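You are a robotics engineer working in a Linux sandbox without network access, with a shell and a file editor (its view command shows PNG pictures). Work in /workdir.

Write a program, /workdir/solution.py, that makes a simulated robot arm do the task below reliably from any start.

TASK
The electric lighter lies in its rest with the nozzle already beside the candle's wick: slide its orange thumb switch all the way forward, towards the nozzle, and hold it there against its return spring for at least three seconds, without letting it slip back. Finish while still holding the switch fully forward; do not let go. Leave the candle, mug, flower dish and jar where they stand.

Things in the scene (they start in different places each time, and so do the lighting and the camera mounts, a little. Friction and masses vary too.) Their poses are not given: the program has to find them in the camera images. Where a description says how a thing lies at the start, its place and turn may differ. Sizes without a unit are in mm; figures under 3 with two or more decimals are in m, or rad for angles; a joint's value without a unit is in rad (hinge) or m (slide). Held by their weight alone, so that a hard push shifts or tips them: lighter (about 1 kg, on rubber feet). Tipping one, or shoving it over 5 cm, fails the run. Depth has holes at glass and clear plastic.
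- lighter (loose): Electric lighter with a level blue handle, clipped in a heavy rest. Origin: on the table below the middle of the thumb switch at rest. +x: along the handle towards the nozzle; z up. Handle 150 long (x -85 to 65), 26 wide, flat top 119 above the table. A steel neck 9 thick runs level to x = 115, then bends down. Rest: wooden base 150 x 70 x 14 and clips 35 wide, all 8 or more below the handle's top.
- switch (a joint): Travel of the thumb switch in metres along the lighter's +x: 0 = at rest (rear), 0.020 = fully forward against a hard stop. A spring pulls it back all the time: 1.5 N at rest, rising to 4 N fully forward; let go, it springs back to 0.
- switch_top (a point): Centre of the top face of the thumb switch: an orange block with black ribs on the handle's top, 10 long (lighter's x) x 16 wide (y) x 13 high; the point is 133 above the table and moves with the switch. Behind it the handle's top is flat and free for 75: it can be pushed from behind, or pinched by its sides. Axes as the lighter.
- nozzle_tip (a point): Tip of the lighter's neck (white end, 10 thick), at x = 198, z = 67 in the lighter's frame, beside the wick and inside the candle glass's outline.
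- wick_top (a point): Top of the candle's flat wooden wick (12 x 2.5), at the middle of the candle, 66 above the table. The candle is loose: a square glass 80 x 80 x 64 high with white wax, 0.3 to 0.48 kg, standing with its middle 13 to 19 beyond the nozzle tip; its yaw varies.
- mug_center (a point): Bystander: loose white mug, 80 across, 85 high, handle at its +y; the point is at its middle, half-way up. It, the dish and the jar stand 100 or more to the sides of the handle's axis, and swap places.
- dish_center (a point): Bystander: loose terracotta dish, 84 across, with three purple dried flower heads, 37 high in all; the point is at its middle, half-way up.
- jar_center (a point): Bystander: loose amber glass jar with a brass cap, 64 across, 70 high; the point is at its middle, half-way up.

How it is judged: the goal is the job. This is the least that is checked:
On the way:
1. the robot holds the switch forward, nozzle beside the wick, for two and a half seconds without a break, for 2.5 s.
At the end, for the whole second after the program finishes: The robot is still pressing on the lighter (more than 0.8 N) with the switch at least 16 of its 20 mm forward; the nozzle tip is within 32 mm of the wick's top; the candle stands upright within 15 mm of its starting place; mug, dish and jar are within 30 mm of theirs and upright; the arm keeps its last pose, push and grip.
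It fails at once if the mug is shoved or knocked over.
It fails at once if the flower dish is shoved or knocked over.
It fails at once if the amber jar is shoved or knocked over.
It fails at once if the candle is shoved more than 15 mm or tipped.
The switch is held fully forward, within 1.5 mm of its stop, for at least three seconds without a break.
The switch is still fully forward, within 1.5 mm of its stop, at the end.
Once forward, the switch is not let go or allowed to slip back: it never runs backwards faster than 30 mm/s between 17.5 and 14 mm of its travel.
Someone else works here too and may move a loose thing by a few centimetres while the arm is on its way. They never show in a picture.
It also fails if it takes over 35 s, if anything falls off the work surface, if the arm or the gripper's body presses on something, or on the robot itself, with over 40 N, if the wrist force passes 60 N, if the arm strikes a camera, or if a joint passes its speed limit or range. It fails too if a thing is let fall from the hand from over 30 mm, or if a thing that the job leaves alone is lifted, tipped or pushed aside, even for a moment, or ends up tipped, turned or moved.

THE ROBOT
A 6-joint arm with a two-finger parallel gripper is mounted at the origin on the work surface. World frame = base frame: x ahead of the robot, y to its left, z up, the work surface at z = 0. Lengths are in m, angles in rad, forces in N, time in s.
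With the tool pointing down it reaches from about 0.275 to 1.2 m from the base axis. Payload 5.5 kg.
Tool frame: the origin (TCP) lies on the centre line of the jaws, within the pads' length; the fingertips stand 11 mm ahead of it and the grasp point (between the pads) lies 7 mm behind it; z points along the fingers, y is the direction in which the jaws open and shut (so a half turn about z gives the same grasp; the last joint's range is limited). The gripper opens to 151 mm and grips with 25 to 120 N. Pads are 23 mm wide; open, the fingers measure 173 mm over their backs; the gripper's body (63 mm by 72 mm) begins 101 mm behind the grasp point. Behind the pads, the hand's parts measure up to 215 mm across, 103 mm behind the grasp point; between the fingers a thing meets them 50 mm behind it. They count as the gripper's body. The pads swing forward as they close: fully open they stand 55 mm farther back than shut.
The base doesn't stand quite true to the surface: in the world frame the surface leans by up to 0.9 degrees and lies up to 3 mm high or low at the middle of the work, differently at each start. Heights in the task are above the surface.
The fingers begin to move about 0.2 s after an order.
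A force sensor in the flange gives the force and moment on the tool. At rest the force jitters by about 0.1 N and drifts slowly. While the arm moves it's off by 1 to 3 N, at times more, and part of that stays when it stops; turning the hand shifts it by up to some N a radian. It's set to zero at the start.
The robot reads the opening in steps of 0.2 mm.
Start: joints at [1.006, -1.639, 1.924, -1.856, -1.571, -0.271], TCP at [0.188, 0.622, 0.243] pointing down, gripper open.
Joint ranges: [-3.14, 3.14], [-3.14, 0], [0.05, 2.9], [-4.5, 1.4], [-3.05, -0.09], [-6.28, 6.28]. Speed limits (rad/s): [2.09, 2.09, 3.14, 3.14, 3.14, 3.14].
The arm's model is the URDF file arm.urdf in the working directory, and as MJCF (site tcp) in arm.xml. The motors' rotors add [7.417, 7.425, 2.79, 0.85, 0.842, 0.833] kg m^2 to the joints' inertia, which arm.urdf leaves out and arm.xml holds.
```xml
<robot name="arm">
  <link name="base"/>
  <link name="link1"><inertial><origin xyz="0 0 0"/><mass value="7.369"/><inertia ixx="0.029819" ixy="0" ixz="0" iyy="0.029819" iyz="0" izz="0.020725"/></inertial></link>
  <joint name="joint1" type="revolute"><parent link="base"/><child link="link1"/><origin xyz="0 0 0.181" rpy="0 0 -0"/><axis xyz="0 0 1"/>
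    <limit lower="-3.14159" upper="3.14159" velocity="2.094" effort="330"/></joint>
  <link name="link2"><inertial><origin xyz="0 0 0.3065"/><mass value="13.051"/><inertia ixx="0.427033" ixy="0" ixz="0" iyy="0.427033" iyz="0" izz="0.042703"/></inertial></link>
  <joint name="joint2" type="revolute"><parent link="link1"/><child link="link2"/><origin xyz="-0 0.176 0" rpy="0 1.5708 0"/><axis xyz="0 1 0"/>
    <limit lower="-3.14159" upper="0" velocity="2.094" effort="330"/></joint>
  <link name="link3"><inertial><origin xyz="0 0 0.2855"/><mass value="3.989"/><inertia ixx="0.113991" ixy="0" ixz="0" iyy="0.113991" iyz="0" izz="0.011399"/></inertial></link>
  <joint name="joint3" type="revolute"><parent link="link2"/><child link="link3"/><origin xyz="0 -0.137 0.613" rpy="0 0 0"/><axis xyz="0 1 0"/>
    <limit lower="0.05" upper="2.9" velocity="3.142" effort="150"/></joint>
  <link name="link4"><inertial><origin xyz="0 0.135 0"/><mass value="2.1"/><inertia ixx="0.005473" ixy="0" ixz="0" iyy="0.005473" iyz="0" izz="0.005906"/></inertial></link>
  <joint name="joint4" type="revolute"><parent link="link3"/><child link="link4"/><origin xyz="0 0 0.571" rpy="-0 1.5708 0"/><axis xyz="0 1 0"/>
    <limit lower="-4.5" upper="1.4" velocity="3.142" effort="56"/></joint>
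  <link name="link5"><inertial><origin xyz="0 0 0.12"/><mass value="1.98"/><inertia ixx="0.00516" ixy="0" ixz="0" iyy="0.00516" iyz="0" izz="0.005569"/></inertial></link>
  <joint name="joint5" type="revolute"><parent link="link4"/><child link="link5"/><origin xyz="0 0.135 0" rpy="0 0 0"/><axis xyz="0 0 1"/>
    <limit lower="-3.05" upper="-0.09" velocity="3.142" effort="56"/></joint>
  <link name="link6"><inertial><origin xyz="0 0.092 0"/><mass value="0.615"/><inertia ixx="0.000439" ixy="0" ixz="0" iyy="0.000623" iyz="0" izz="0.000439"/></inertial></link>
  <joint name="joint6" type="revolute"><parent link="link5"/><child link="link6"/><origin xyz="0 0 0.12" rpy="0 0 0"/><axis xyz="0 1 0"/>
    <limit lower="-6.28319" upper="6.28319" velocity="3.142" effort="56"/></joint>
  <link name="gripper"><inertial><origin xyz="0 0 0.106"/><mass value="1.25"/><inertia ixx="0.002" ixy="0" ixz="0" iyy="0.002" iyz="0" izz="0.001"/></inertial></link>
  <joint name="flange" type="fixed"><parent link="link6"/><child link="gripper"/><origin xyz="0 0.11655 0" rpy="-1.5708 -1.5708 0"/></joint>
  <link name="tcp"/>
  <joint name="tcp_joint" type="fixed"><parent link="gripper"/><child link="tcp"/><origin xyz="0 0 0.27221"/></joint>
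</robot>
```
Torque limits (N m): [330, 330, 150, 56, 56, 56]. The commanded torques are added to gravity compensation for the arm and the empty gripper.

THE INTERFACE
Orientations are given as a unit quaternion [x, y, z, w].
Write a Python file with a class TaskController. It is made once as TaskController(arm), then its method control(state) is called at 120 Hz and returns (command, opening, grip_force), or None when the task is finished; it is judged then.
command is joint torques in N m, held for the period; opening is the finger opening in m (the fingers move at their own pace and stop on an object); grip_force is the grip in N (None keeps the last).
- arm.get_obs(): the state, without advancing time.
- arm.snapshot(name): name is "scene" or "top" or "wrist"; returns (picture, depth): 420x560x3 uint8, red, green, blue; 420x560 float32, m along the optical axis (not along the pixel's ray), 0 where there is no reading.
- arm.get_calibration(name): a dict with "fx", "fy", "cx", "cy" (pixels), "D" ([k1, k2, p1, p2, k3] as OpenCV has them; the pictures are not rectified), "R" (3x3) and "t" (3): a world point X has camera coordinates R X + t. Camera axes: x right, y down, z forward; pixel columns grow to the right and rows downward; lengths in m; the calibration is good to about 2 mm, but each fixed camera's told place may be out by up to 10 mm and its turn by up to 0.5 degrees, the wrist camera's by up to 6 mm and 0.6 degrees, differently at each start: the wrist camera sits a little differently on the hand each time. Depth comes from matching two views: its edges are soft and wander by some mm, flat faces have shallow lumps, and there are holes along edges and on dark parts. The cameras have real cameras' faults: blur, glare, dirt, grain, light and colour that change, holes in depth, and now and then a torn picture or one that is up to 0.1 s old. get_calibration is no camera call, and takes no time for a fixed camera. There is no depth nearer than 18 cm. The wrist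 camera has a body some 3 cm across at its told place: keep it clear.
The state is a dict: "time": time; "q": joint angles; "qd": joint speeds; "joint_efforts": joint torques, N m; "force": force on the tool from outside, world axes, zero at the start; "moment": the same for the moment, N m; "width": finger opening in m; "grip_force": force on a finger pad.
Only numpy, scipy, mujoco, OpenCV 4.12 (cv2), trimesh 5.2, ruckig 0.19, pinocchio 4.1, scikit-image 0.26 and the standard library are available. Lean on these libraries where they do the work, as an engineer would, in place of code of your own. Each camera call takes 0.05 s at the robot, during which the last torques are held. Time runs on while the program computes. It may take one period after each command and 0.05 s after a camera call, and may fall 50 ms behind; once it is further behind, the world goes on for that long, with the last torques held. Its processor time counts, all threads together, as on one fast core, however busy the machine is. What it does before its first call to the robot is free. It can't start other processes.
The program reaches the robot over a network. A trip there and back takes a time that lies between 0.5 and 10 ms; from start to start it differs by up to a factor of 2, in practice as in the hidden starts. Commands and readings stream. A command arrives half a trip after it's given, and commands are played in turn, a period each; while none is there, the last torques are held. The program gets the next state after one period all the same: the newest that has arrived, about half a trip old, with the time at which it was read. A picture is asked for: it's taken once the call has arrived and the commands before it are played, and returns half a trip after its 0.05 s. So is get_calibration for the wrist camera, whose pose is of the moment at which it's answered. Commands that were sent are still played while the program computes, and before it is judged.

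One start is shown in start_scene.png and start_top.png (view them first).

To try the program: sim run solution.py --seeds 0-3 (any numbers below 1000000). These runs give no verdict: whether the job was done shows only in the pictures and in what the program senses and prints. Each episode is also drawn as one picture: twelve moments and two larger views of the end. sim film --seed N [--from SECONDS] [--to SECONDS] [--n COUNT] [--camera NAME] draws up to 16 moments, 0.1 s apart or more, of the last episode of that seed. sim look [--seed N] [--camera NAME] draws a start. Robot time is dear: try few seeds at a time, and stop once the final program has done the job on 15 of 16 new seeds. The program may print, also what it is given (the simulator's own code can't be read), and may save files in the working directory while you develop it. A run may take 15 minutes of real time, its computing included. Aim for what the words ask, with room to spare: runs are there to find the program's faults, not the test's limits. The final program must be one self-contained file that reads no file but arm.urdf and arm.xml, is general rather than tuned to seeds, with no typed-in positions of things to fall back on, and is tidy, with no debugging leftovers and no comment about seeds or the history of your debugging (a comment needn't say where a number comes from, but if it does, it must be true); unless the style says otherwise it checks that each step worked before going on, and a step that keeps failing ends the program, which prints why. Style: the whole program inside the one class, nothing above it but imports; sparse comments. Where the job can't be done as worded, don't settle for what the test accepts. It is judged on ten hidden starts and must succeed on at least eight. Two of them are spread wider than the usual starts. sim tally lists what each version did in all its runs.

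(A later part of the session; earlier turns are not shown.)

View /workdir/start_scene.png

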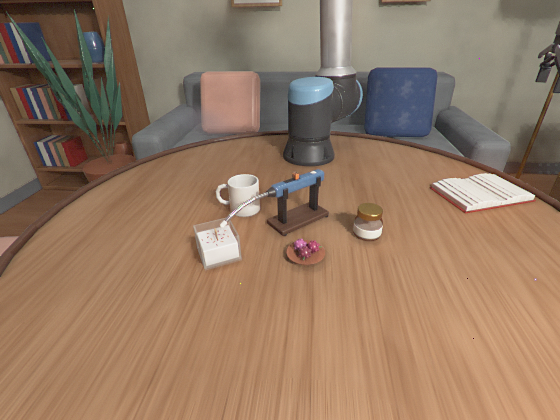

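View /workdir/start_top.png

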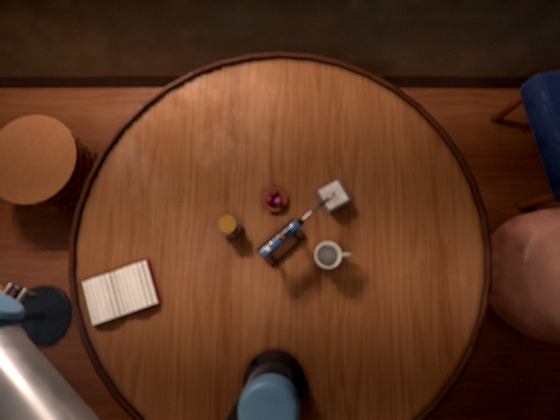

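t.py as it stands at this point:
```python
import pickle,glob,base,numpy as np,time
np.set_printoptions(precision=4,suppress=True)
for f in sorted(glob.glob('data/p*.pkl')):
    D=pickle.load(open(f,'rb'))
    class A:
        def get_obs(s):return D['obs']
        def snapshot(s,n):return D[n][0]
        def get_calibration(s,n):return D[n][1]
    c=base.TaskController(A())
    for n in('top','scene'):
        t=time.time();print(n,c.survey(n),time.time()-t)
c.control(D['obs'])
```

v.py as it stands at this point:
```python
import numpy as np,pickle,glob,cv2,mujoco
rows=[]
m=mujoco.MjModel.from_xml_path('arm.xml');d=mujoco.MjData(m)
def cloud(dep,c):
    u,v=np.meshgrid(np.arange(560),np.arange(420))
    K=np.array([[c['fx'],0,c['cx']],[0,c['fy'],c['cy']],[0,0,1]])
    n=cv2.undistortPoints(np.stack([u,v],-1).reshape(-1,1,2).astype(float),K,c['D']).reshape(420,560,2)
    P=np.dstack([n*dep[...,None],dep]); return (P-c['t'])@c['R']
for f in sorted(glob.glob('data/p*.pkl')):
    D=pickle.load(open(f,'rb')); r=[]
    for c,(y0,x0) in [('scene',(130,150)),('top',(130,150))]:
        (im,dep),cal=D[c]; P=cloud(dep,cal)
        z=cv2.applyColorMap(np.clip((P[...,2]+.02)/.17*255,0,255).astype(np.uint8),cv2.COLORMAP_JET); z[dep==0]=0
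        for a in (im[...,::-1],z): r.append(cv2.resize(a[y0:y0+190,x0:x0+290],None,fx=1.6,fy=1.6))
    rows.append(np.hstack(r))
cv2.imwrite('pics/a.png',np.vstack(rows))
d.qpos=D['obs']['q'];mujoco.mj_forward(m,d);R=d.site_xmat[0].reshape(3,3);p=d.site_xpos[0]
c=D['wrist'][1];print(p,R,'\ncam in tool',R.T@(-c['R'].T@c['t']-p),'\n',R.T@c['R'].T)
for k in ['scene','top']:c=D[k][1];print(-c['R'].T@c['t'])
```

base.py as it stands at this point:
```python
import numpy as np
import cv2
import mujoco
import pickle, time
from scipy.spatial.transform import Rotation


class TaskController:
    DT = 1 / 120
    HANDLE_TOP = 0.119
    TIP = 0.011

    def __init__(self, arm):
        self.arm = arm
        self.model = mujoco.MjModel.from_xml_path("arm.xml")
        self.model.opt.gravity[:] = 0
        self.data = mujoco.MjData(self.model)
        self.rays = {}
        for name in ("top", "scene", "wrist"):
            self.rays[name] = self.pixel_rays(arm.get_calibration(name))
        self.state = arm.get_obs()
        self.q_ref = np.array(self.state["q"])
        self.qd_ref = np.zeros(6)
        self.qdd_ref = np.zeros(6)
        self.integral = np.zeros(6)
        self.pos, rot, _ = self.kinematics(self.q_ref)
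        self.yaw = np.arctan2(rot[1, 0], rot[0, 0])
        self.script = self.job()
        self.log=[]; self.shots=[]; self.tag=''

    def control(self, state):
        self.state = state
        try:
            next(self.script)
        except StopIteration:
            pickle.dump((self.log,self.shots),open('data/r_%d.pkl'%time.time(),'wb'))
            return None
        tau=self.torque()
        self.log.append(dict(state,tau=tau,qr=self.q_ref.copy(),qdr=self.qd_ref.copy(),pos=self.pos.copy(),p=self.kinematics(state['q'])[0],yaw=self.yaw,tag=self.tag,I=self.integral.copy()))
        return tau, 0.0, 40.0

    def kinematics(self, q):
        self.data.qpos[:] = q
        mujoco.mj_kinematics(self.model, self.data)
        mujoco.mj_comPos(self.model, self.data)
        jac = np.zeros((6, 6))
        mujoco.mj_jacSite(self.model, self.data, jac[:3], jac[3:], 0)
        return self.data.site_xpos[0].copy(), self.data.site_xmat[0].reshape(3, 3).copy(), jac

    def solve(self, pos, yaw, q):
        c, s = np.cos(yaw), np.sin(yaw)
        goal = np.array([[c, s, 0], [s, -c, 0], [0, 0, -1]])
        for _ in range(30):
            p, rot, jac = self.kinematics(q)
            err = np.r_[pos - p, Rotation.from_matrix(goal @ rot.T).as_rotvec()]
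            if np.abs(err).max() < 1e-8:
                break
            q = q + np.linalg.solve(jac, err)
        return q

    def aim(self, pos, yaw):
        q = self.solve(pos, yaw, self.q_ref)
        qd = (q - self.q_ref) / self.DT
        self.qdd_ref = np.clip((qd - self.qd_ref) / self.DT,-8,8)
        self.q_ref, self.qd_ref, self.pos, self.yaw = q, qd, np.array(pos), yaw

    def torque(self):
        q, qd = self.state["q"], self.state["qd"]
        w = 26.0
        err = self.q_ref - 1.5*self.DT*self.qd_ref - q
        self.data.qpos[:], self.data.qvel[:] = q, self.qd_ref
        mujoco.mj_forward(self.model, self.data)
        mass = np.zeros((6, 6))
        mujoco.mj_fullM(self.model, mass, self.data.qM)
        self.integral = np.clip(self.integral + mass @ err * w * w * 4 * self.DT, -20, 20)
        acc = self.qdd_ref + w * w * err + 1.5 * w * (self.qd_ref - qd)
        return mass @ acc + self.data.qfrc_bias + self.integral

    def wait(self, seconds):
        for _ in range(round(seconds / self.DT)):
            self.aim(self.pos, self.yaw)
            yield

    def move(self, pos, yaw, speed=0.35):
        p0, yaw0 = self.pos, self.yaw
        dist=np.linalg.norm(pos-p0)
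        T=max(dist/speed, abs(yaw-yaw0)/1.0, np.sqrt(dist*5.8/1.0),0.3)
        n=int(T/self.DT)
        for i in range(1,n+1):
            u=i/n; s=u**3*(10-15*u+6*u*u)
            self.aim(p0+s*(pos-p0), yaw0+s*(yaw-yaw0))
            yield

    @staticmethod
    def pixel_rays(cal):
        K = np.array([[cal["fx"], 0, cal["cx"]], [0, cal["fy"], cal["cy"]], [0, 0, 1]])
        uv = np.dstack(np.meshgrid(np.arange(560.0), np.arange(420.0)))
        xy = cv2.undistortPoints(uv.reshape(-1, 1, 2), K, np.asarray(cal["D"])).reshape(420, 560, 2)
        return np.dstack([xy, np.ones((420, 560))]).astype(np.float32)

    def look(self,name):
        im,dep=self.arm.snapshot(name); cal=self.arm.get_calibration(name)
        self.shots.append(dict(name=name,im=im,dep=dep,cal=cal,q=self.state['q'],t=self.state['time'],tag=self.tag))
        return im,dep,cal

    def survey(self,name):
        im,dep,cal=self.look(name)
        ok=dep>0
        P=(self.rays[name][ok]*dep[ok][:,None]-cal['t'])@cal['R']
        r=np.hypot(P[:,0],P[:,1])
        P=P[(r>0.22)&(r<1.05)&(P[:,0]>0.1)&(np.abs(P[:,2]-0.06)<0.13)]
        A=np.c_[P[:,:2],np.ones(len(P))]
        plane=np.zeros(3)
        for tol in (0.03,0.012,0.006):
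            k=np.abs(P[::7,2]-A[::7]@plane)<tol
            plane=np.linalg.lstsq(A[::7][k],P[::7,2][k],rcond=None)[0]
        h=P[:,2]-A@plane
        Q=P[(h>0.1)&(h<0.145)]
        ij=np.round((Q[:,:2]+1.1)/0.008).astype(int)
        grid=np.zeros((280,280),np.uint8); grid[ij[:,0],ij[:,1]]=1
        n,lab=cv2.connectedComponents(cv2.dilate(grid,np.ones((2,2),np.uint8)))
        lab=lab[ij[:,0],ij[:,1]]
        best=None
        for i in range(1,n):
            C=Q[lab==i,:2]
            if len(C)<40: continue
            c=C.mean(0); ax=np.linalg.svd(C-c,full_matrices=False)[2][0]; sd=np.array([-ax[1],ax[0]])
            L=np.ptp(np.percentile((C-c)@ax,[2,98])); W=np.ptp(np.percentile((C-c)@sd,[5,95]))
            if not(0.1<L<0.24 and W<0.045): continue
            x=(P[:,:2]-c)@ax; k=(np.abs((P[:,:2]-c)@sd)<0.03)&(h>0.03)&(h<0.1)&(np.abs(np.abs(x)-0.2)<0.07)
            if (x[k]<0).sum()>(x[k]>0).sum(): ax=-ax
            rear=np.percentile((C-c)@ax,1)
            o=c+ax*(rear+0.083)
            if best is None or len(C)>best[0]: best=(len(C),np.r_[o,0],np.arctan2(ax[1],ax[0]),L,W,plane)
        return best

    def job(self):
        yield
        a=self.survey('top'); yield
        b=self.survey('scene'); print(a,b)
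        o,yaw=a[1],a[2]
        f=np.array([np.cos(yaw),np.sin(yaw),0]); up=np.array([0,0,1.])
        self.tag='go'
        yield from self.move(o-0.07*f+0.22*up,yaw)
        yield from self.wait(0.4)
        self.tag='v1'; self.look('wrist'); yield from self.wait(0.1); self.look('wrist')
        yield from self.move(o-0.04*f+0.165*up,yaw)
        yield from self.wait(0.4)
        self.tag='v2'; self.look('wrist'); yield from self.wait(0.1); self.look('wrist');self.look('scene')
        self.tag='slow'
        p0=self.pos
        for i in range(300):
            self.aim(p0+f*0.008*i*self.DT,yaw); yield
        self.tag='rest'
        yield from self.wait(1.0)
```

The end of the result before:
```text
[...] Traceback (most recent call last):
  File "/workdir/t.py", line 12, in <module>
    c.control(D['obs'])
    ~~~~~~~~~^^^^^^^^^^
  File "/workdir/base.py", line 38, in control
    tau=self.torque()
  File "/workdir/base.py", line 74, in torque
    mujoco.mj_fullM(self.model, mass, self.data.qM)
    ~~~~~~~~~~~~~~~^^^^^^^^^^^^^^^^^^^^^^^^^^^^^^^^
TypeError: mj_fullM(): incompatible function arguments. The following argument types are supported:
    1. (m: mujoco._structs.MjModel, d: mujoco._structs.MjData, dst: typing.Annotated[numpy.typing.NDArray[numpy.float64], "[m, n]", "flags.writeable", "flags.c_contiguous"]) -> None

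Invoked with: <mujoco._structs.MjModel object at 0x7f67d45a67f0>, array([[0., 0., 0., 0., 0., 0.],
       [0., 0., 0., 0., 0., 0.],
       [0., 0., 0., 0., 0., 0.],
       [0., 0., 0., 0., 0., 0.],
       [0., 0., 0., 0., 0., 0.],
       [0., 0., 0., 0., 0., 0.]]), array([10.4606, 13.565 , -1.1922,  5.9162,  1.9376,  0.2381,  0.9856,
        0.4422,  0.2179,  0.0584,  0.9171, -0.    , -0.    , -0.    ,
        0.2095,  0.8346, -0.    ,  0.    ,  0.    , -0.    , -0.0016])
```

```bash
cd /workdir; sed -i 's/mujoco.mj_fullM(self.model, mass, self.data.qM)/mujoco.mj_fullM(self.model, self.data, mass)/' base.py; python t.py >/dev/null && sim run base.py --seeds 0-2
cat > plot.py <<'E'
import numpy as np,cv2
def plot(t,ys,title,W=1400,H=230,lim=None):
    im=np.full((H,W,3),255,np.uint8); ys=np.array(ys).reshape(len(t),-1)
    lo,hi=lim or (ys.min(),ys.max()); hi+=1e-9
    X=(t-t[0])/(t[-1]-t[0])*(W-70)+60
    for v in np.linspace(lo,hi,5):
        y=int(H-15-(v-lo)/(hi-lo)*(H-30)); cv2.line(im,(60,y),(W,y),(220,)*3); cv2.putText(im,'%.3g'%v,(0,y+4),0,.4,(0,0,0))
    for v in np.linspace(t[0],t[-1],11):
        x=int((v-t[0])/(t[-1]-t[0])*(W-70)+60); cv2.line(im,(x,0),(x,H),(220,)*3); cv2.putText(im,'%.2f'%v,(x-15,H-2),0,.4,(0,0,0))
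    for i in range(ys.shape[1]):
        cv2.polylines(im,[np.c_[X,H-15-(np.clip(ys[:,i],lo,hi)-lo)/(hi-lo)*(H-30)].astype(np.int32)],False,[(0,0,255),(0,160,0),(255,0,0),(0,160,200),(200,0,200),(0,0,0)][i])
    cv2.putText(im,title,(70,14),0,.5,(0,0,0)); return im
E
cat > v2.py <<'E'
import pickle,glob,numpy as np,cv2
from plot import plot
rows=[];pl=[]
for f in sorted(glob.glob('data/r_*.pkl'))[-3:]:
    log,shots=pickle.load(open(f,'rb'))
    w=[s for s in shots if s['name']=='wrist']
    s=w[2]; z=cv2.applyColorMap(np.clip((s['dep']-.18)/.25*255,0,255).astype(np.uint8),cv2.COLORMAP_JET); z[s['dep']==0]=0
    rows.append(np.hstack([w[0]['im'][...,::-1],s['im'][...,::-1],z]))
    g=lambda k:np.array([l[k] for l in log])
    t=g('time'); pl+=[plot(t,(g('p')-g('pos'))*1e3,'err mm',lim=(-1,1),H=180),plot(t,g('force'),'F',lim=(-3,3),H=180),plot(t,g('I'),'I',H=180)]
cv2.imwrite('pics/a.png',np.vstack(rows));cv2.imwrite('pics/b.png',np.vstack(pl))
E
python v2.py
```

View /workdir/pics/a.png

View /workdir/pics/b.png

```text
seed 0: ran (8.97 s)
  peaks (forces smoothed over 0.04 s; joint_speed as a share of its limit): {'wrist_N': 8.16, 'joint_speed': 0.63}
  printed:
    (347, array([ 0.47745746, -0.01332505,  0.        ]), np.float64(-0.917206163607621), np.float64(0.14419839781424737), np.float64(0.018816905146604068), array([-0.00245058,  0.01003754,  0.00540752])) (625, array([ 0.4760011, -0.0103483,  0.       ]), np.float64(-0.8627632952577613), np.float64(0.14636053784197475), np.float64(0.027655577134084727), array([-0.00691405,  0.01474403,  0.01779432]))
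seed 1: ran (8.82 s, 0.05 s of it while the program computed)
  peaks (forces smoothed over 0.04 s; joint_speed as a share of its limit): {'wrist_N': 8.14, 'joint_speed': 0.76}
  printed:
    (293, array([0.49494676, 0.05162719, 0.        ]), np.float64(1.080193090387398), np.float64(0.13752864893448405), np.float64(0.018212203990691456), array([-0.0164576 ,  0.00612278,  0.01125184])) (825, array([0.51533993, 0.02583079, 0.        ]), np.float64(1.1724662578767542), np.float64(0.18940216734846277), np.float64(0.02479684503551087), array([-0.01289813,  0.0021717 ,  0.00479264]))
seed 2: ran (9.25 s, 0.13 s of it while the program computed)
  peaks (forces smoothed over 0.04 s; joint_speed as a share of its limit): {'wrist_N': 8.11, 'joint_speed': 0.55}
  printed:
    (315, array([0.50332643, 0.00310329, 0.        ]), np.float64(-1.0589936797376167), np.float64(0.13761914761411606), np.float64(0.02068045282194778), array([0.0052192 , 0.01223691, 0.01143152])) (777, array([0.49441033, 0.01702346, 0.        ]), np.float64(-1.0819023542242299), np.float64(0.20071366752087727), np.float64(0.025301638532386518), array([ 0.00038417,  0.01738237, -0.00789329]))
seed 0 drawn, picture: /workdir/pics/film_9_0.png
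seed 1 drawn, picture: /workdir/pics/film_9_1.png
seed 2 drawn, picture: /workdir/pics/film_9_2.png
3 run
```

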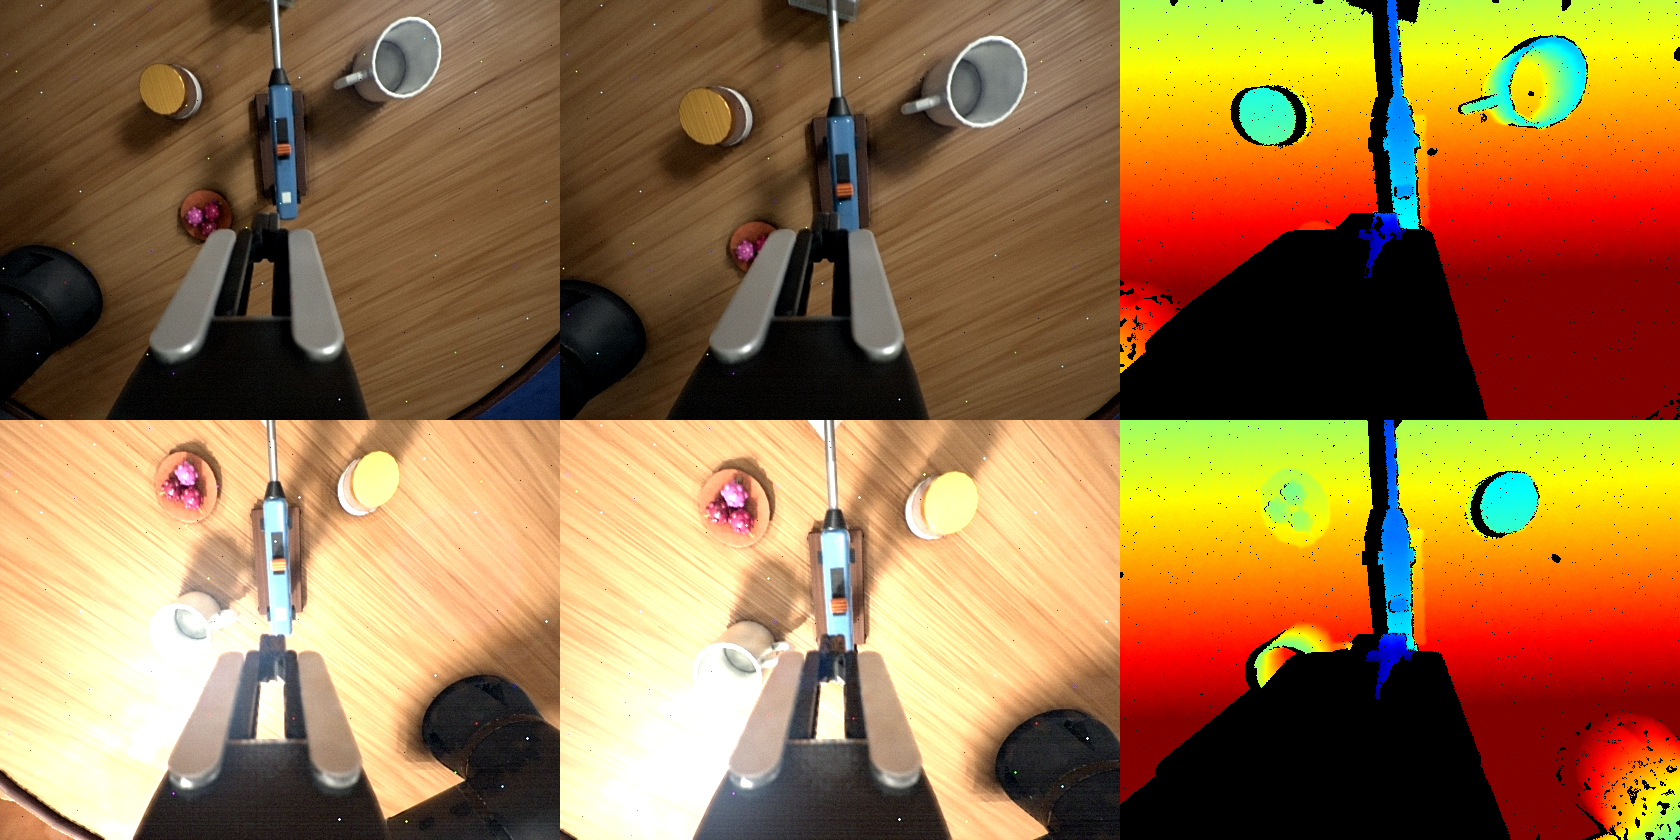

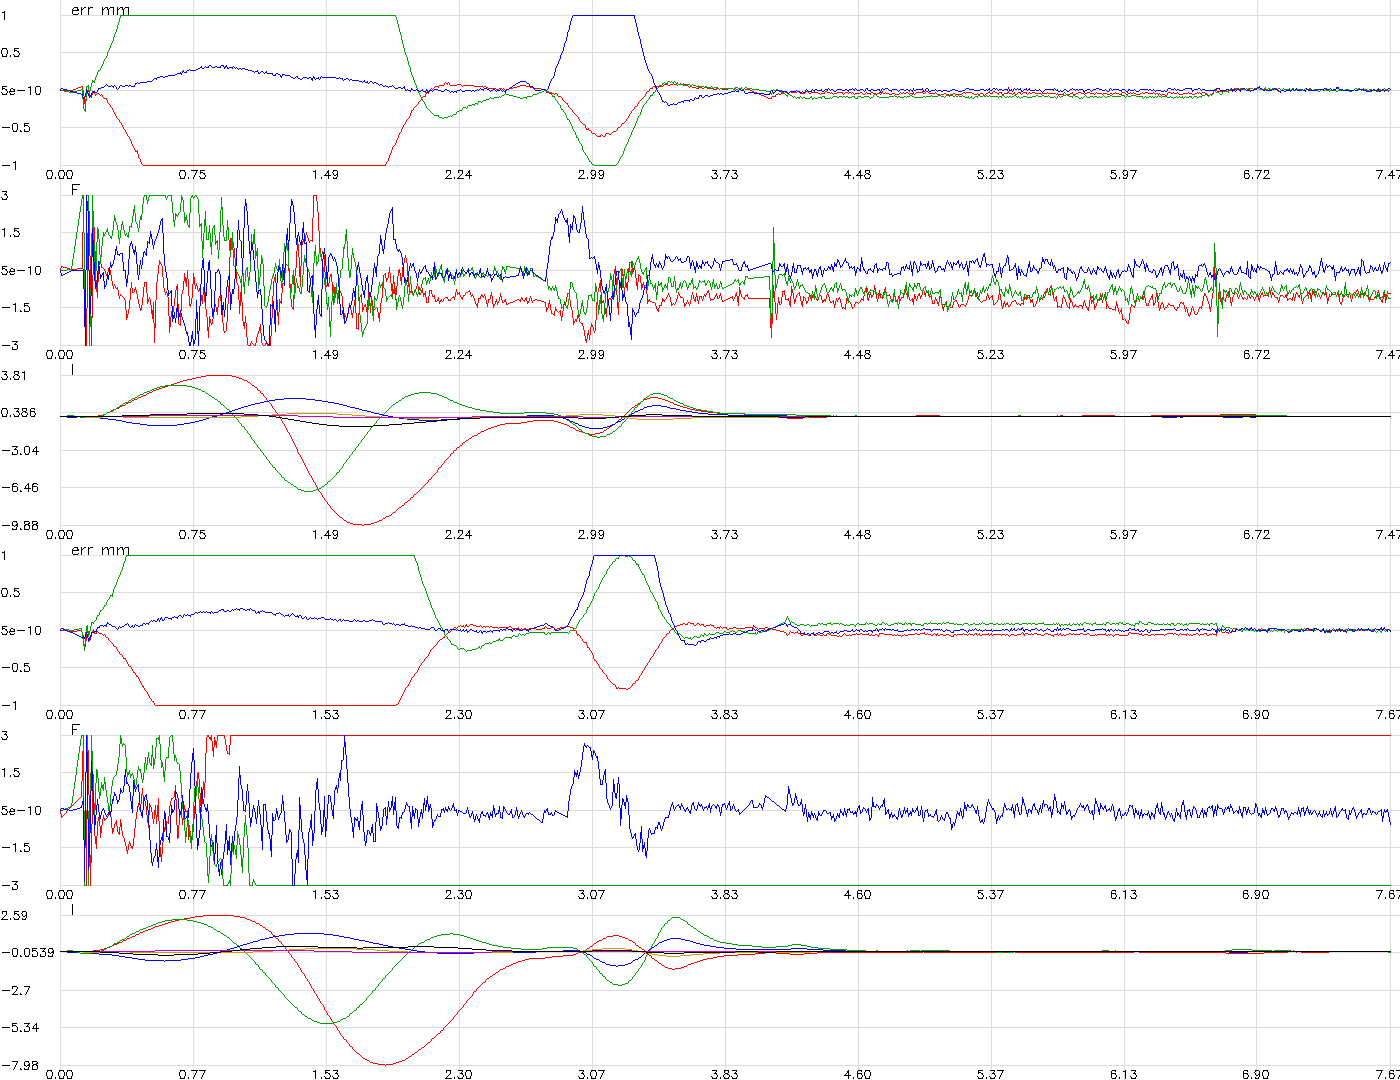

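```bash
cd /workdir; ls data; cat > v3.py <<'E'
import pickle,glob,numpy as np,cv2
rows=[]
for f in sorted(glob.glob('data/r_*.pkl'))[-3:]:
    log,shots=pickle.load(open(f,'rb'))
    w=[s for s in shots if s['name']=='wrist']
    r=[]
    for s in (w[1],w[2]):
        z=cv2.applyColorMap(np.clip((s['dep']-.18)/.17*255,0,255).astype(np.uint8),cv2.COLORMAP_JET); z[s['dep']==0]=0
        r+=[cv2.resize(a[110:270,235:325],None,fx=5,fy=5,interpolation=cv2.INTER_NEAREST) for a in (s['im'][...,::-1],z)]
    rows.append(np.hstack(r))
cv2.imwrite('pics/a.png',np.vstack(rows))
E
python v3.py
```

View /workdir/pics/a.png

View /workdir/pics/film_9_0.png

```text
p0_52262031.pkl
p1_73112884.pkl
p2_63482977.pkl
p3_64451401.pkl
p4_85447149.pkl
p5_53134691.pkl
r_1799218987.pkl
r_1799218988.pkl
```

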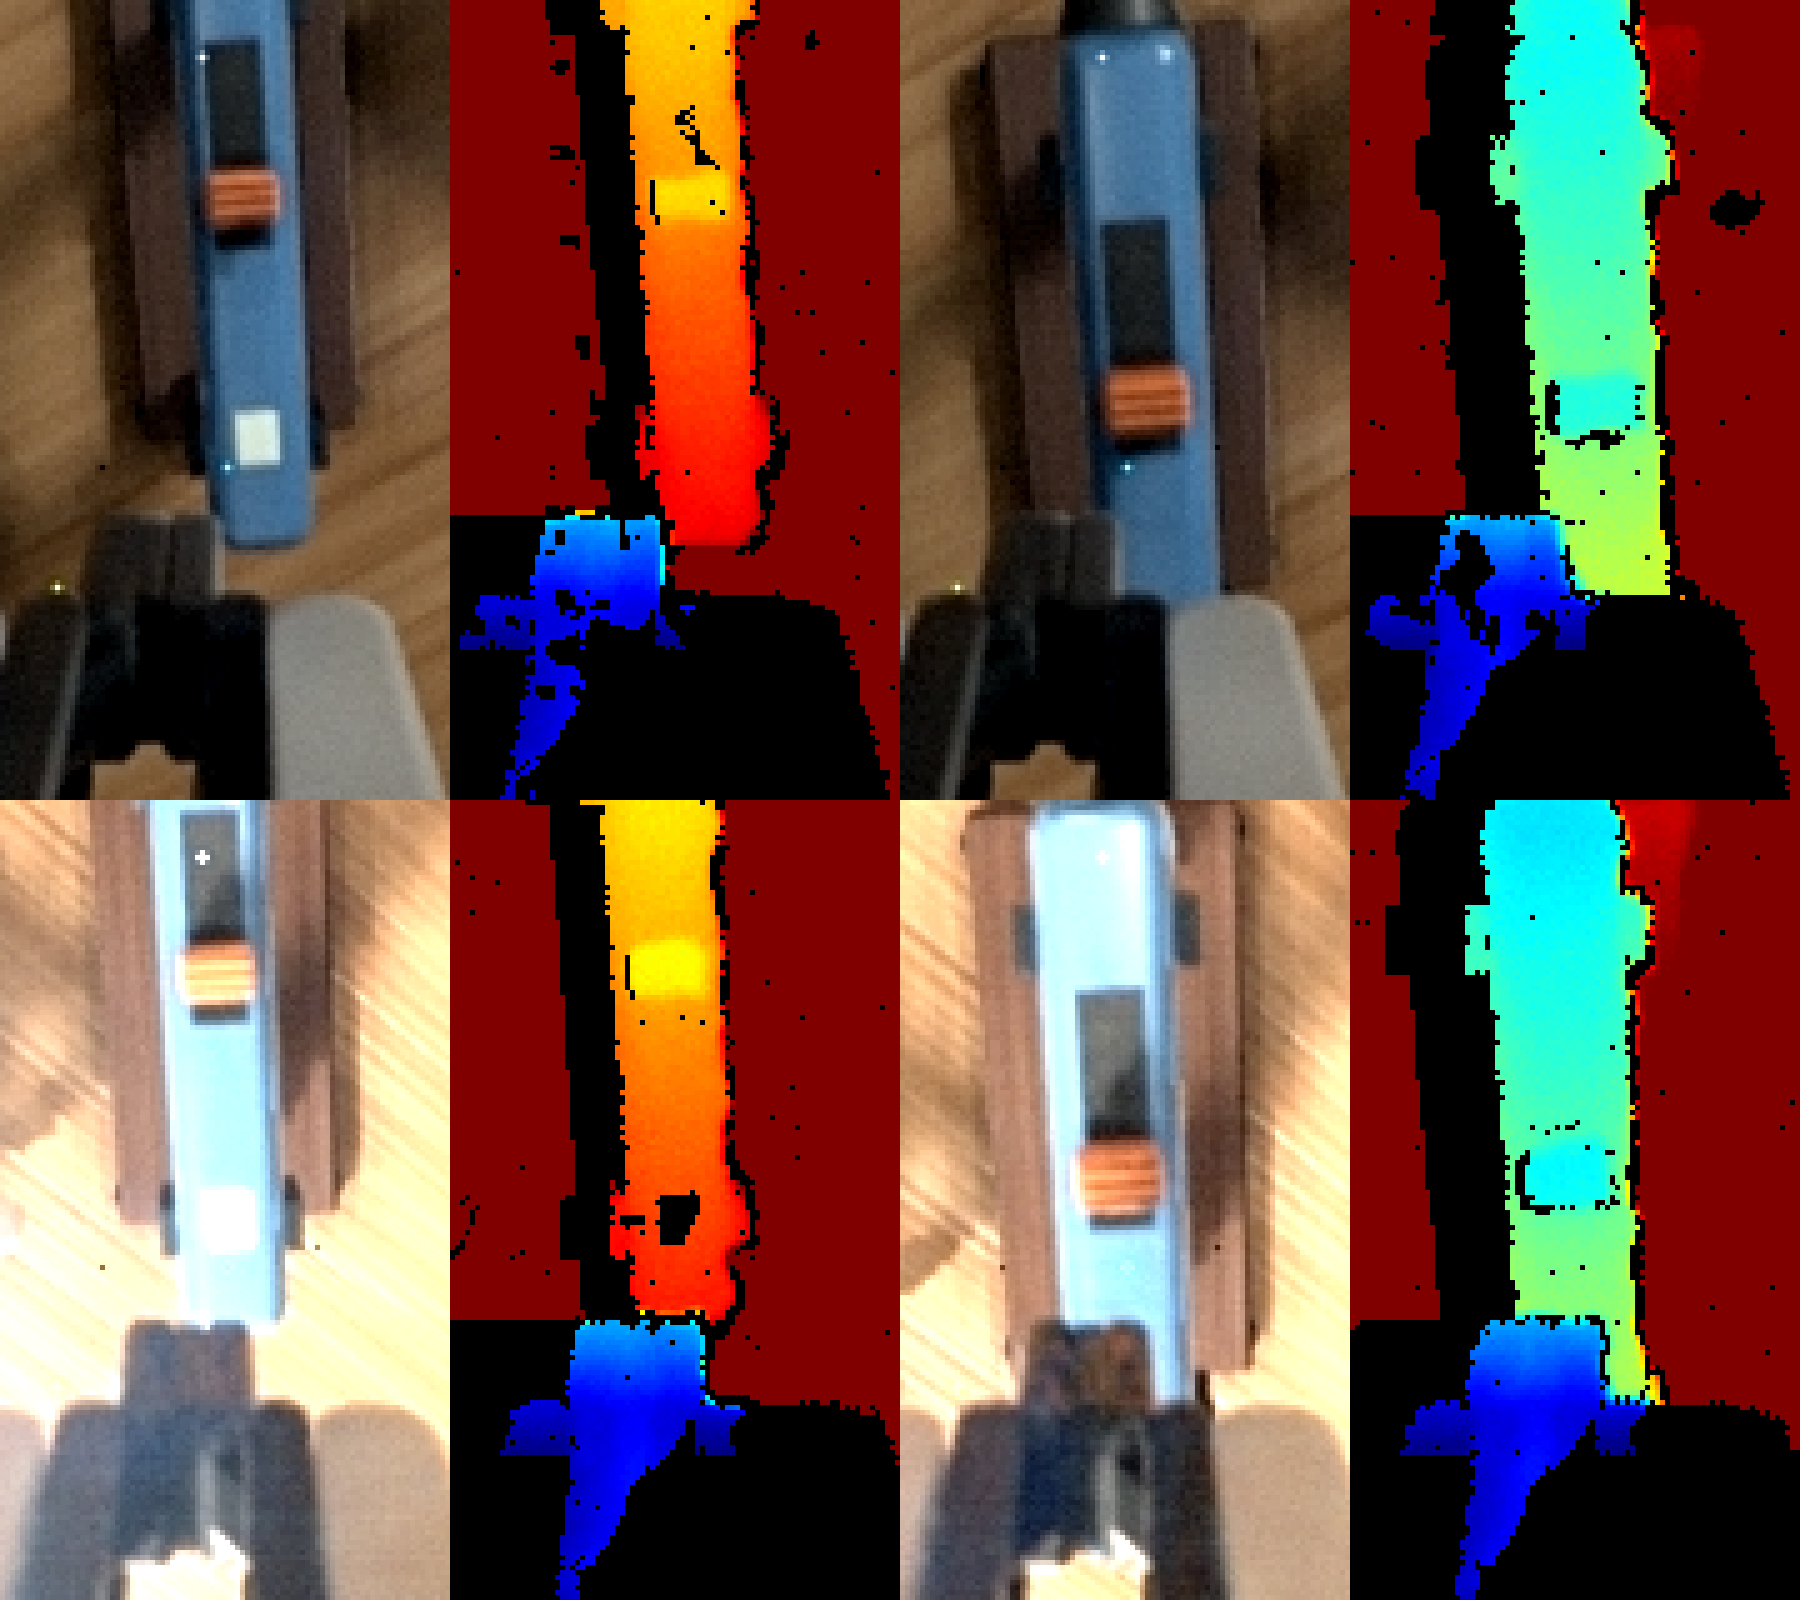

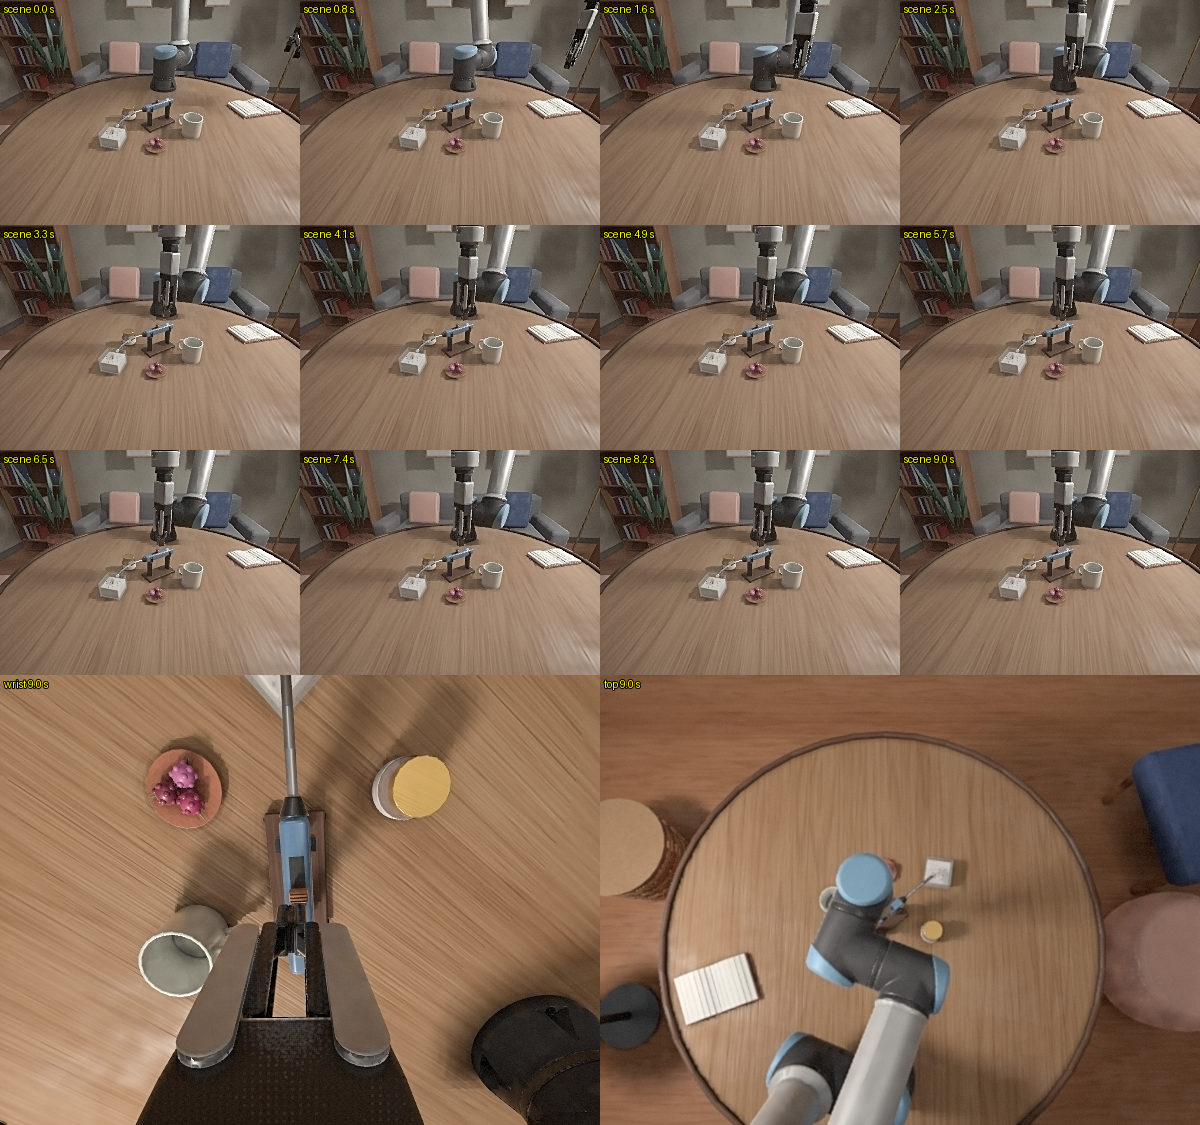

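```bash
cd /workdir; mkdir -p old; mv data/r_* old/; cat > solution.py <<'E'
from collections import deque

import numpy as np
import cv2
import mujoco
from scipy.spatial.transform import Rotation


class TaskController:
    """Pushes the lighter's switch from behind with the shut fingertips and holds it at its stop.

    The hand points down with its x axis along the lighter, so the wrist camera sees the switch
    just ahead of the fingers. The steps are generators that yield once per control period.
    """

    DT = 1 / 120
    UP = np.array([0.0, 0.0, 1.0])
    BANDWIDTH = 26.0

    TIP = 0.011
    PAD_HALF = 0.0115
    HANDLE_TOP = 0.119
    SWITCH_HALF = 0.005
    TRAVEL = 0.020
    SPRING_PRELOAD = 1.5
    SPRING_RATE = 125.0

    GAP = 0.010
    CLEARANCE = 0.004
    STOP_PUSH = 1.0
    HOLD_TIME = 4.0

    class Failed(Exception):
        pass

    def __init__(self, arm):
        self.arm = arm
        self.model = mujoco.MjModel.from_xml_path("arm.xml")
        self.model.opt.gravity[:] = 0
        self.data = mujoco.MjData(self.model)
        self.rays = {name: self.pixel_rays(arm.get_calibration(name)) for name in ("top", "scene", "wrist")}
        self.state = arm.get_obs()
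        self.q_ref = np.array(self.state["q"])
        self.qd_ref = np.zeros(6)
        self.qdd_ref = np.zeros(6)
        self.integral = np.zeros(6)
        self.torques = deque(maxlen=24)
        self.forces = deque(maxlen=60)
        self.camera_error = np.zeros(3)
        self.script = self.job()

    def control(self, state):
        self.state = state
        self.forces.append(np.array(state["force"]))
        try:
            steady = next(self.script)
        except StopIteration:
            return None
        except self.Failed as reason:
            print(f"Giving up: {reason}")
            return None
        self.torques.append(self.servo())
        return (np.mean(self.torques, axis=0) if steady else self.torques[-1]), 0.0, 40.0

    # The job

    def job(self):
        yield from self.wait(0.05)
        for _ in range(3):
            try:
                switch, yaw = yield from self.survey()
                switch, yaw = yield from self.line_up(switch, yaw)
                yield from self.land(switch)
                gap = yield from self.check_landing()
                zero = yield from self.slide(gap)
                break
            except self.Failed as reason:
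                print(f"Attempt failed: {reason}")
                yield from self.withdraw()
        else:
            raise self.Failed("three attempts failed")
        yield from self.hold(zero)

    def survey(self):
        """Rough place of the switch and yaw of the lighter from the fixed cameras."""
        for attempt in range(4):
            found = []
            for name in ("top", "scene"):
                yield from self.settle(0.05)
                points, height = self.above_table(self.cloud(name)[0])
                handle = self.find_handle(points, height)
                if handle is not None:
                    found.append(self.orient_handle(points, height, *handle))
            if len(found) == 2:
                (p1, a1), (p2, a2) = found
                if np.linalg.norm(p1 - p2) < 0.06 and a1 @ a2 > 0.95:
                    return (p1 + p2) / 2, np.arctan2(*(a1 + a2)[1::-1])
            if found and attempt >= 2:
                return found[0][0], np.arctan2(*found[0][1][1::-1])
        raise self.Failed("the fixed cameras do not show the lighter")

    def line_up(self, switch, yaw):
        """Hover behind the switch until a fresh wrist view confirms the hand's place."""
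        yield from self.move(switch - 0.07 * self.heading(yaw) + 0.11 * self.UP, yaw)
        yield from self.find_fingertips()
        switch, yaw = yield from self.find_switch()
        for _ in range(4):
            behind = self.SWITCH_HALF + self.GAP + self.PAD_HALF
            yield from self.move(switch - behind * self.heading(yaw) + (self.TIP + 0.035) * self.UP, yaw)
            seen, seen_yaw = yield from self.find_switch()
            if np.linalg.norm((seen - switch)[:2]) < 0.002 and self.heading(seen_yaw) @ self.heading(yaw) > 0.999:
                return seen, yaw
            switch, yaw = seen, seen_yaw
        raise self.Failed("the switch does not stay in one place")

    def land(self, switch):
        """Touch the handle's top behind the switch, then rise just clear of it."""
        pos, yaw = self.pose(self.q_ref)
        level = switch[2] + self.TIP
        yield from self.move(np.r_[pos[:2], level + 0.022], yaw)
        yield from self.wait(0.3)
        zero = self.force(24)
        touched = yield from self.creep(-self.UP, 0.036, 0.012, lambda: (self.force(4) - zero)[2] > 2.0)
        pos = self.tcp()
        if not touched or abs(pos[2] - level) > 0.012:
            raise self.Failed("the handle's top is not where it was seen")
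        yield from self.move(pos + self.CLEARANCE * self.UP, yaw)

    def check_landing(self):
        """Gap between the fingers and the switch, which must lie straight ahead."""
        switch, _ = yield from self.find_switch()
        pos, yaw = self.pose(self.q_ref)
        ahead = self.heading(yaw)
        gap = (switch - pos) @ ahead - self.PAD_HALF - self.SWITCH_HALF
        aside = (switch - pos) @ np.cross(self.UP, ahead)
        if abs(gap - self.GAP) > 0.006 or abs(aside) > 0.004:
            raise self.Failed("the switch is not straight ahead of the fingers")
        return gap

    def slide(self, gap):
        ahead = self.heading(self.pose(self.q_ref)[1])
        yield from self.wait(0.4)
        zero = self.force(36)
        start = self.tcp() @ ahead
        push = lambda n: (zero - self.force(n)) @ ahead
        yield from self.creep(ahead, gap + 0.015, 0.008, lambda: push(4) > 6)
        yield from self.creep(ahead, 0.008, 0.002, lambda: push(8) > 6)
        return zero

    def hold(self, zero):
        yield from self.wait(1.5)
        yield from self.find_switch()
        yield from self.settle(1.0)

    def withdraw(self):
        pos, yaw = self.pose(self.q_ref)
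        yield from self.move(np.r_[pos[:2], max(pos[2], 0.24)], yaw)

    # Vision

    @staticmethod
    def pixel_rays(cal):
        matrix = np.array([[cal["fx"], 0, cal["cx"]], [0, cal["fy"], cal["cy"]], [0, 0, 1]])
        pixels = np.dstack(np.meshgrid(np.arange(560.0), np.arange(420.0))).reshape(-1, 1, 2)
        rays = cv2.undistortPoints(pixels, matrix, np.asarray(cal["D"])).reshape(420, 560, 2)
        return np.dstack([rays, np.ones((420, 560))])

    def cloud(self, name):
        """World points and their colours from one picture."""
        picture, depth = self.arm.snapshot(name)
        cal = self.arm.get_calibration(name)
        valid = depth > 0
        return (self.rays[name][valid] * depth[valid][:, None] - cal["t"]) @ cal["R"], picture[valid]

    def above_table(self, points):
        """Heights of the points over the fitted table; NaN outside the arm's work area."""
        radius = np.hypot(points[:, 0], points[:, 1])
        inside = (radius > 0.2) & (radius < 1.1) & (points[:, 0] > 0)
        sample = points[inside][::13]
        basis = np.c_[sample[:, :2], np.ones(len(sample))]
        plane = np.zeros(3)
        for tolerance in (0.035, 0.015, 0.006):
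            near = np.abs(sample[:, 2] - basis @ plane) < tolerance
            plane = np.linalg.lstsq(basis[near], sample[near, 2], rcond=None)[0]
        return points, np.where(inside, points[:, 2] - points[:, :2] @ plane[:2] - plane[2], np.nan)

    def find_handle(self, points, height):
        """Points and level axis of the largest long, narrow thing at the handle's height."""
        high = points[np.abs(height - self.HANDLE_TOP) < 0.02]
        cells = np.round((high[:, :2] + 1.12) / 0.008).astype(int)
        grid = np.zeros((282, 282), np.uint8)
        grid[cells[:, 0], cells[:, 1]] = 1
        labels = cv2.connectedComponents(cv2.dilate(grid, np.ones((2, 2), np.uint8)))[1][cells[:, 0], cells[:, 1]]
        counts = np.bincount(labels)
        for label in np.argsort(-counts)[:np.count_nonzero(counts > 80)]:
            blob = high[labels == label]
            level = blob[:, :2] - blob[:, :2].mean(axis=0)
            axes = np.linalg.eigh(level.T @ level)[1]
            width, length = np.ptp(np.percentile(level @ axes, [3, 97], axis=0), axis=0)
            if 0.06 < length < 0.25 and width < 0.042:
                return blob, np.r_[axes[:, 1], 0]
        return None

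    def orient_handle(self, points, height, blob, axis):
        """Point the axis at the end that has the neck and candle; the switch lies 85 mm from the other."""
        centre = np.median(blob, axis=0)
        low = points[(height > 0.03) & (height < 0.1)] - centre
        along = low[np.abs(low @ np.cross(self.UP, axis)) < 0.03] @ axis
        if np.sum(np.abs(along + 0.2) < 0.07) > np.sum(np.abs(along - 0.2) < 0.07):
            axis = -axis
        return centre + axis * (np.percentile((blob - centre) @ axis, 1) + 0.085), axis

    def find_fingertips(self):
        """Level error of the wrist camera's mount, from where it shows the fingers' front edge."""
        errors = []
        for _ in range(3):
            yield from self.settle(0.1 if errors else 0.3)
            pos, rot, _ = self.kinematics(self.state["q"])
            points = (self.cloud("wrist")[0] - pos) @ rot
            tips = points[np.all(np.abs(points - [self.PAD_HALF, 0, -0.002]) < [0.012, 0.024, 0.009], axis=1)]
            if len(tips) > 60:
                left, right = np.percentile(tips[:, 1], [2, 98])
                if 0.014 < right - left < 0.028:
                    errors.append([np.median(tips[:, 0]) - self.PAD_HALF, (left + right) / 2, 0])
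        if errors:
            self.camera_error = np.median(errors, axis=0)
        print("cam", np.round(errors, 4).tolist())

    def find_switch(self):
        """Point on the handle's top under the switch, and the lighter's yaw, from two views that agree."""
        last = None
        for attempt in range(5):
            yield from self.settle(0.08 if attempt else 0.25)
            seen = self.switch_in_view()
            print("seen", seen)
            if seen is None:
                continue
            if last is not None and np.linalg.norm(seen[0] - last[0]) < 0.002:
                return (seen[0] + last[0]) / 2, np.arctan2(*(seen[1] + last[1])[1::-1])
            last = seen
        raise self.Failed("the wrist camera does not show the switch")

    def switch_in_view(self):
        pos, rot, _ = self.kinematics(self.state["q"])
        points, colours = self.cloud("wrist")
        points, height = self.above_table(points - rot @ self.camera_error)
        tool = (points - pos) @ rot
        height[(tool[:, 0] < self.PAD_HALF + 0.003) & (tool[:, 2] < self.TIP + 0.01)] = np.nan
        handle = self.find_handle(points, height)
        if handle is None:
            return None
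        blob, axis = handle
        axis = axis * np.sign(axis @ rot[:, 0])
        centre = np.median(blob, axis=0)
        strip = (np.abs(height - self.HANDLE_TOP) < 0.025) & (np.abs((points - centre) @ np.cross(self.UP, axis)) < 0.014)
        points, colours, height = points[strip], colours[strip].astype(int), height[strip]
        rise = height - np.percentile(height, 60)
        bump = (rise > 0.008) & (colours[:, 0] >= colours[:, 2])
        if bump.sum() < 25:
            return None
        bump &= np.linalg.norm(points - np.median(points[bump], axis=0), axis=1) < 0.014
        if bump.sum() < 25:
            return None
        return (points[bump] - rise[bump, None] * self.UP).mean(axis=0), axis

    # Motion

    @staticmethod
    def heading(yaw):
        return np.array([np.cos(yaw), np.sin(yaw), 0.0])

    def force(self, samples):
        return np.mean(list(self.forces)[-samples:], axis=0)

    def kinematics(self, q):
        self.data.qpos[:] = q
        mujoco.mj_kinematics(self.model, self.data)
        mujoco.mj_comPos(self.model, self.data)
        jacobian = np.zeros((6, 6))
        mujoco.mj_jacSite(self.model, self.data, jacobian[:3], jacobian[3:], 0)
        return self.data.site_xpos[0].copy(), self.data.site_xmat[0].reshape(3, 3).copy(), jacobian

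    def pose(self, q):
        pos, rot, _ = self.kinematics(q)
        return pos, np.arctan2(rot[1, 0], rot[0, 0])

    def tcp(self):
        return self.kinematics(self.state["q"])[0]

    def solve(self, pos, yaw):
        ahead = self.heading(yaw)
        goal = np.column_stack([ahead, np.cross(ahead, self.UP), -self.UP])
        q = self.q_ref
        for _ in range(60):
            at, rot, jacobian = self.kinematics(q)
            error = np.r_[pos - at, Rotation.from_matrix(goal @ rot.T).as_rotvec()]
            if np.abs(error).max() < 1e-8:
                if np.all((q > self.model.jnt_range[:, 0] + 0.05) & (q < self.model.jnt_range[:, 1] - 0.05)):
                    return q
                break
            step = np.linalg.solve(jacobian, error)
            q = q + step * min(1, 0.2 / np.abs(step).max())
        raise self.Failed("the lighter is out of reach")

    def track(self, q):
        qd = (q - self.q_ref) / self.DT
        self.q_ref, self.qd_ref, self.qdd_ref = q, qd, (qd - self.qd_ref) / self.DT

    def servo(self):
        q, qd, w = self.state["q"], self.state["qd"], self.BANDWIDTH
        self.data.qpos[:], self.data.qvel[:] = q, self.qd_ref
        mujoco.mj_forward(self.model, self.data)
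        error = self.q_ref - 1.5 * self.DT * self.qd_ref - q
        self.integral = np.clip(self.integral + 4 * w * w * error * self.DT, -3, 3)
        torque = np.zeros(6)
        mujoco.mj_mulM(self.model, self.data, torque,
                       self.qdd_ref + w * w * error + 1.5 * w * (self.qd_ref - qd) + self.integral)
        return torque + self.data.qfrc_bias

    def wait(self, seconds):
        for _ in range(round(seconds / self.DT)):
            self.track(self.q_ref)
            yield

    def settle(self, seconds):
        """Wait, then send an averaged torque that is safe to leave standing during a camera call."""
        yield from self.wait(seconds)
        yield True

    def move(self, pos, yaw):
        start, goal = self.q_ref, self.solve(pos, yaw)
        span = np.abs(goal - start) / [1, 1, 1, 1.5, 1.5, 1.7]
        steps = round(max(1.6 * span.max(), 1.9 * np.sqrt(span.max()), 0.3) / self.DT)
        for u in np.linspace(0, 1, steps + 1)[1:]:
            self.track(start + (goal - start) * u ** 3 * (10 - 15 * u + 6 * u * u))
            yield

    def creep(self, direction, distance, speed, done):
        """Move slowly in a straight line and stop early if done(); returns whether it did."""
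        pos, yaw = self.pose(self.q_ref)
        covered, rate, stopped = 0.0, 0.0, False
        while True:
            stopped = stopped or done()
            if stopped or covered >= distance:
                rate -= 0.3 * self.DT
                if rate <= 0:
                    return stopped
            else:
                rate = min(rate + 0.05 * self.DT, speed)
            covered += rate * self.DT
            self.track(self.solve(pos + covered * direction, yaw))
            yield
E
cat > mkdev.sh <<'E'
cp solution.py dev.py; cat >> dev.py <<'X'

import pickle, os, time
Base = TaskController
class Spy:
    def __init__(s, arm): s.a=arm; s.shots=[]; s.c=None
    def get_obs(s): return s.a.get_obs()
    def snapshot(s,n):
        im,dep=s.a.snapshot(n); s.shots.append(dict(name=n,im=im,dep=dep,q=s.c.state['q'],t=s.c.state['time'],step=s.c.step(),ce=s.c.camera_error.copy())); return im,dep
    def get_calibration(s,n):
        c=s.a.get_calibration(n)
        if s.shots: s.shots[-1]['cal']=c
        return c
class TaskController(Base):
    def __init__(s,arm):
        s.spy=Spy(arm); s.spy.c=s; s.log=[]; s.cur=''; super().__init__(s.spy)
    def step(s): return s.cur
    def control(s,st):
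        r=super().control(st)
        g=s.script.gi_yieldfrom
        if g is not None: s.cur=g.gi_code.co_name
        if r is None:
            pickle.dump((s.log,s.spy.shots),open('data/r_%d_%s.pkl'%(time.time(),os.urandom(2).hex()),'wb'))
        else: s.log.append(dict(st,tau=r[0],qr=s.q_ref,step=s.cur))
        return r
X
E
sh mkdev.sh
cat > t.py <<'E'
import pickle,glob,solution,numpy as np,time
np.set_printoptions(precision=4,suppress=True)
def run(g):
    try:
        while True: next(g)
    except StopIteration as e: return e.value
for f in sorted(glob.glob('data/p*.pkl')):
    D=pickle.load(open(f,'rb'))
    class A:
        def get_obs(s):return D['obs']
        def snapshot(s,n):return D[n][0]
        def get_calibration(s,n):return D[n][1]
    c=solution.TaskController(A()); p,y=run(c.survey()); print(p,y,c.solve(p+[0,0,.1],y))
    for i in range(200): c.control(D['obs'])
for f in sorted(glob.glob('old/r*.pkl')):
    for sh in pickle.load(open(f,'rb'))[1]:
        if sh['name']!='wrist': continue
        D['wrist']=((sh['im'],sh['dep']),sh['cal']); c.state['q']=sh['q']
        run(c.find_fingertips()); t=time.time(); print(c.switch_in_view(),time.time()-t)
E
python t.py
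```

```text
[0.5016 0.0061 0.117 ] -1.0537161049359987 [-0.3421 -1.9015  2.1764 -1.8457 -1.5708  0.7116]
[0.5055 0.037  0.114 ] 1.1392971015063664 [-0.2773 -1.8892  2.1741 -1.8557 -1.5708 -1.4166]
[ 0.4759 -0.0096  0.1226] -0.8876266899541576 [-0.3945 -1.9575  2.2005 -1.8138 -1.5708  0.4932]
[0.4325 0.0134 0.1129] 0.4151626590302744 [-0.3828 -2.0474  2.2664 -1.7898 -1.5708 -0.798 ]
[0.4912 0.0822 0.1166] -0.025278038367628732 [-0.191  -1.9086  2.1817 -1.8439 -1.5708 -0.1657]
[ 0.6023 -0.0031  0.1139] -0.8632418580781592 [-0.2982 -1.7072  2.0383 -1.9019 -1.5708  0.565 ]
cam [[-0.0025, -0.0042, 0.0], [-0.0025, -0.0042, 0.0], [-0.0025, -0.0042, 0.0]]
(array([0.501 , 0.0293, 0.1207]), array([0.4037, 0.9149, 0.    ])) 0.05179762840270996
cam [[-0.0025, -0.0045, 0.0], [-0.0025, -0.0045, 0.0], [-0.0025, -0.0045, 0.0]]
(array([0.5018, 0.0295, 0.1205]), array([0.4051, 0.9143, 0.    ])) 0.04640078544616699
cam [[-0.0025, -0.0038, 0.0], [-0.0025, -0.0038, 0.0], [-0.0025, -0.0038, 0.0]]
(array([0.5014, 0.0303, 0.1202]), array([0.3973, 0.9177, 0.    ])) 0.046189069747924805
cam [[-0.0023, -0.0041, 0.0], [-0.0023, -0.0041, 0.0], [-0.0023, -0.0041, 0.0]]
(array([0.5017, 0.0302, 0.1202]), array([0.3977, 0.9175, 0.    ])) 0.042713165283203125
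cam [[-0.0031, 0.0017, 0.0], [-0.0031, 0.0017, 0.0], [-0.0031, 0.0017, 0.0]]
(array([ 0.4681, -0.0078,  0.1244]), array([ 0.6523, -0.7579, -0.    ])) 0.046524763107299805
cam [[-0.0031, 0.0016, 0.0], [-0.0031, 0.0016, 0.0], [-0.0031, 0.0016, 0.0]]
(array([ 0.4678, -0.0086,  0.1242]), array([ 0.6525, -0.7578, -0.    ])) 0.04278826713562012
cam [[-0.0029, 0.0024, 0.0], [-0.0029, 0.0024, 0.0], [-0.0029, 0.0024, 0.0]]
(array([ 0.4686, -0.0085,  0.124 ]), array([ 0.6602, -0.7511, -0.    ])) 0.03924250602722168
cam [[-0.0028, 0.002, 0.0], [-0.0028, 0.002, 0.0], [-0.0028, 0.002, 0.0]]
(array([ 0.4676, -0.0082,  0.1241]), array([ 0.6608, -0.7506, -0.    ])) 0.040346622467041016
```

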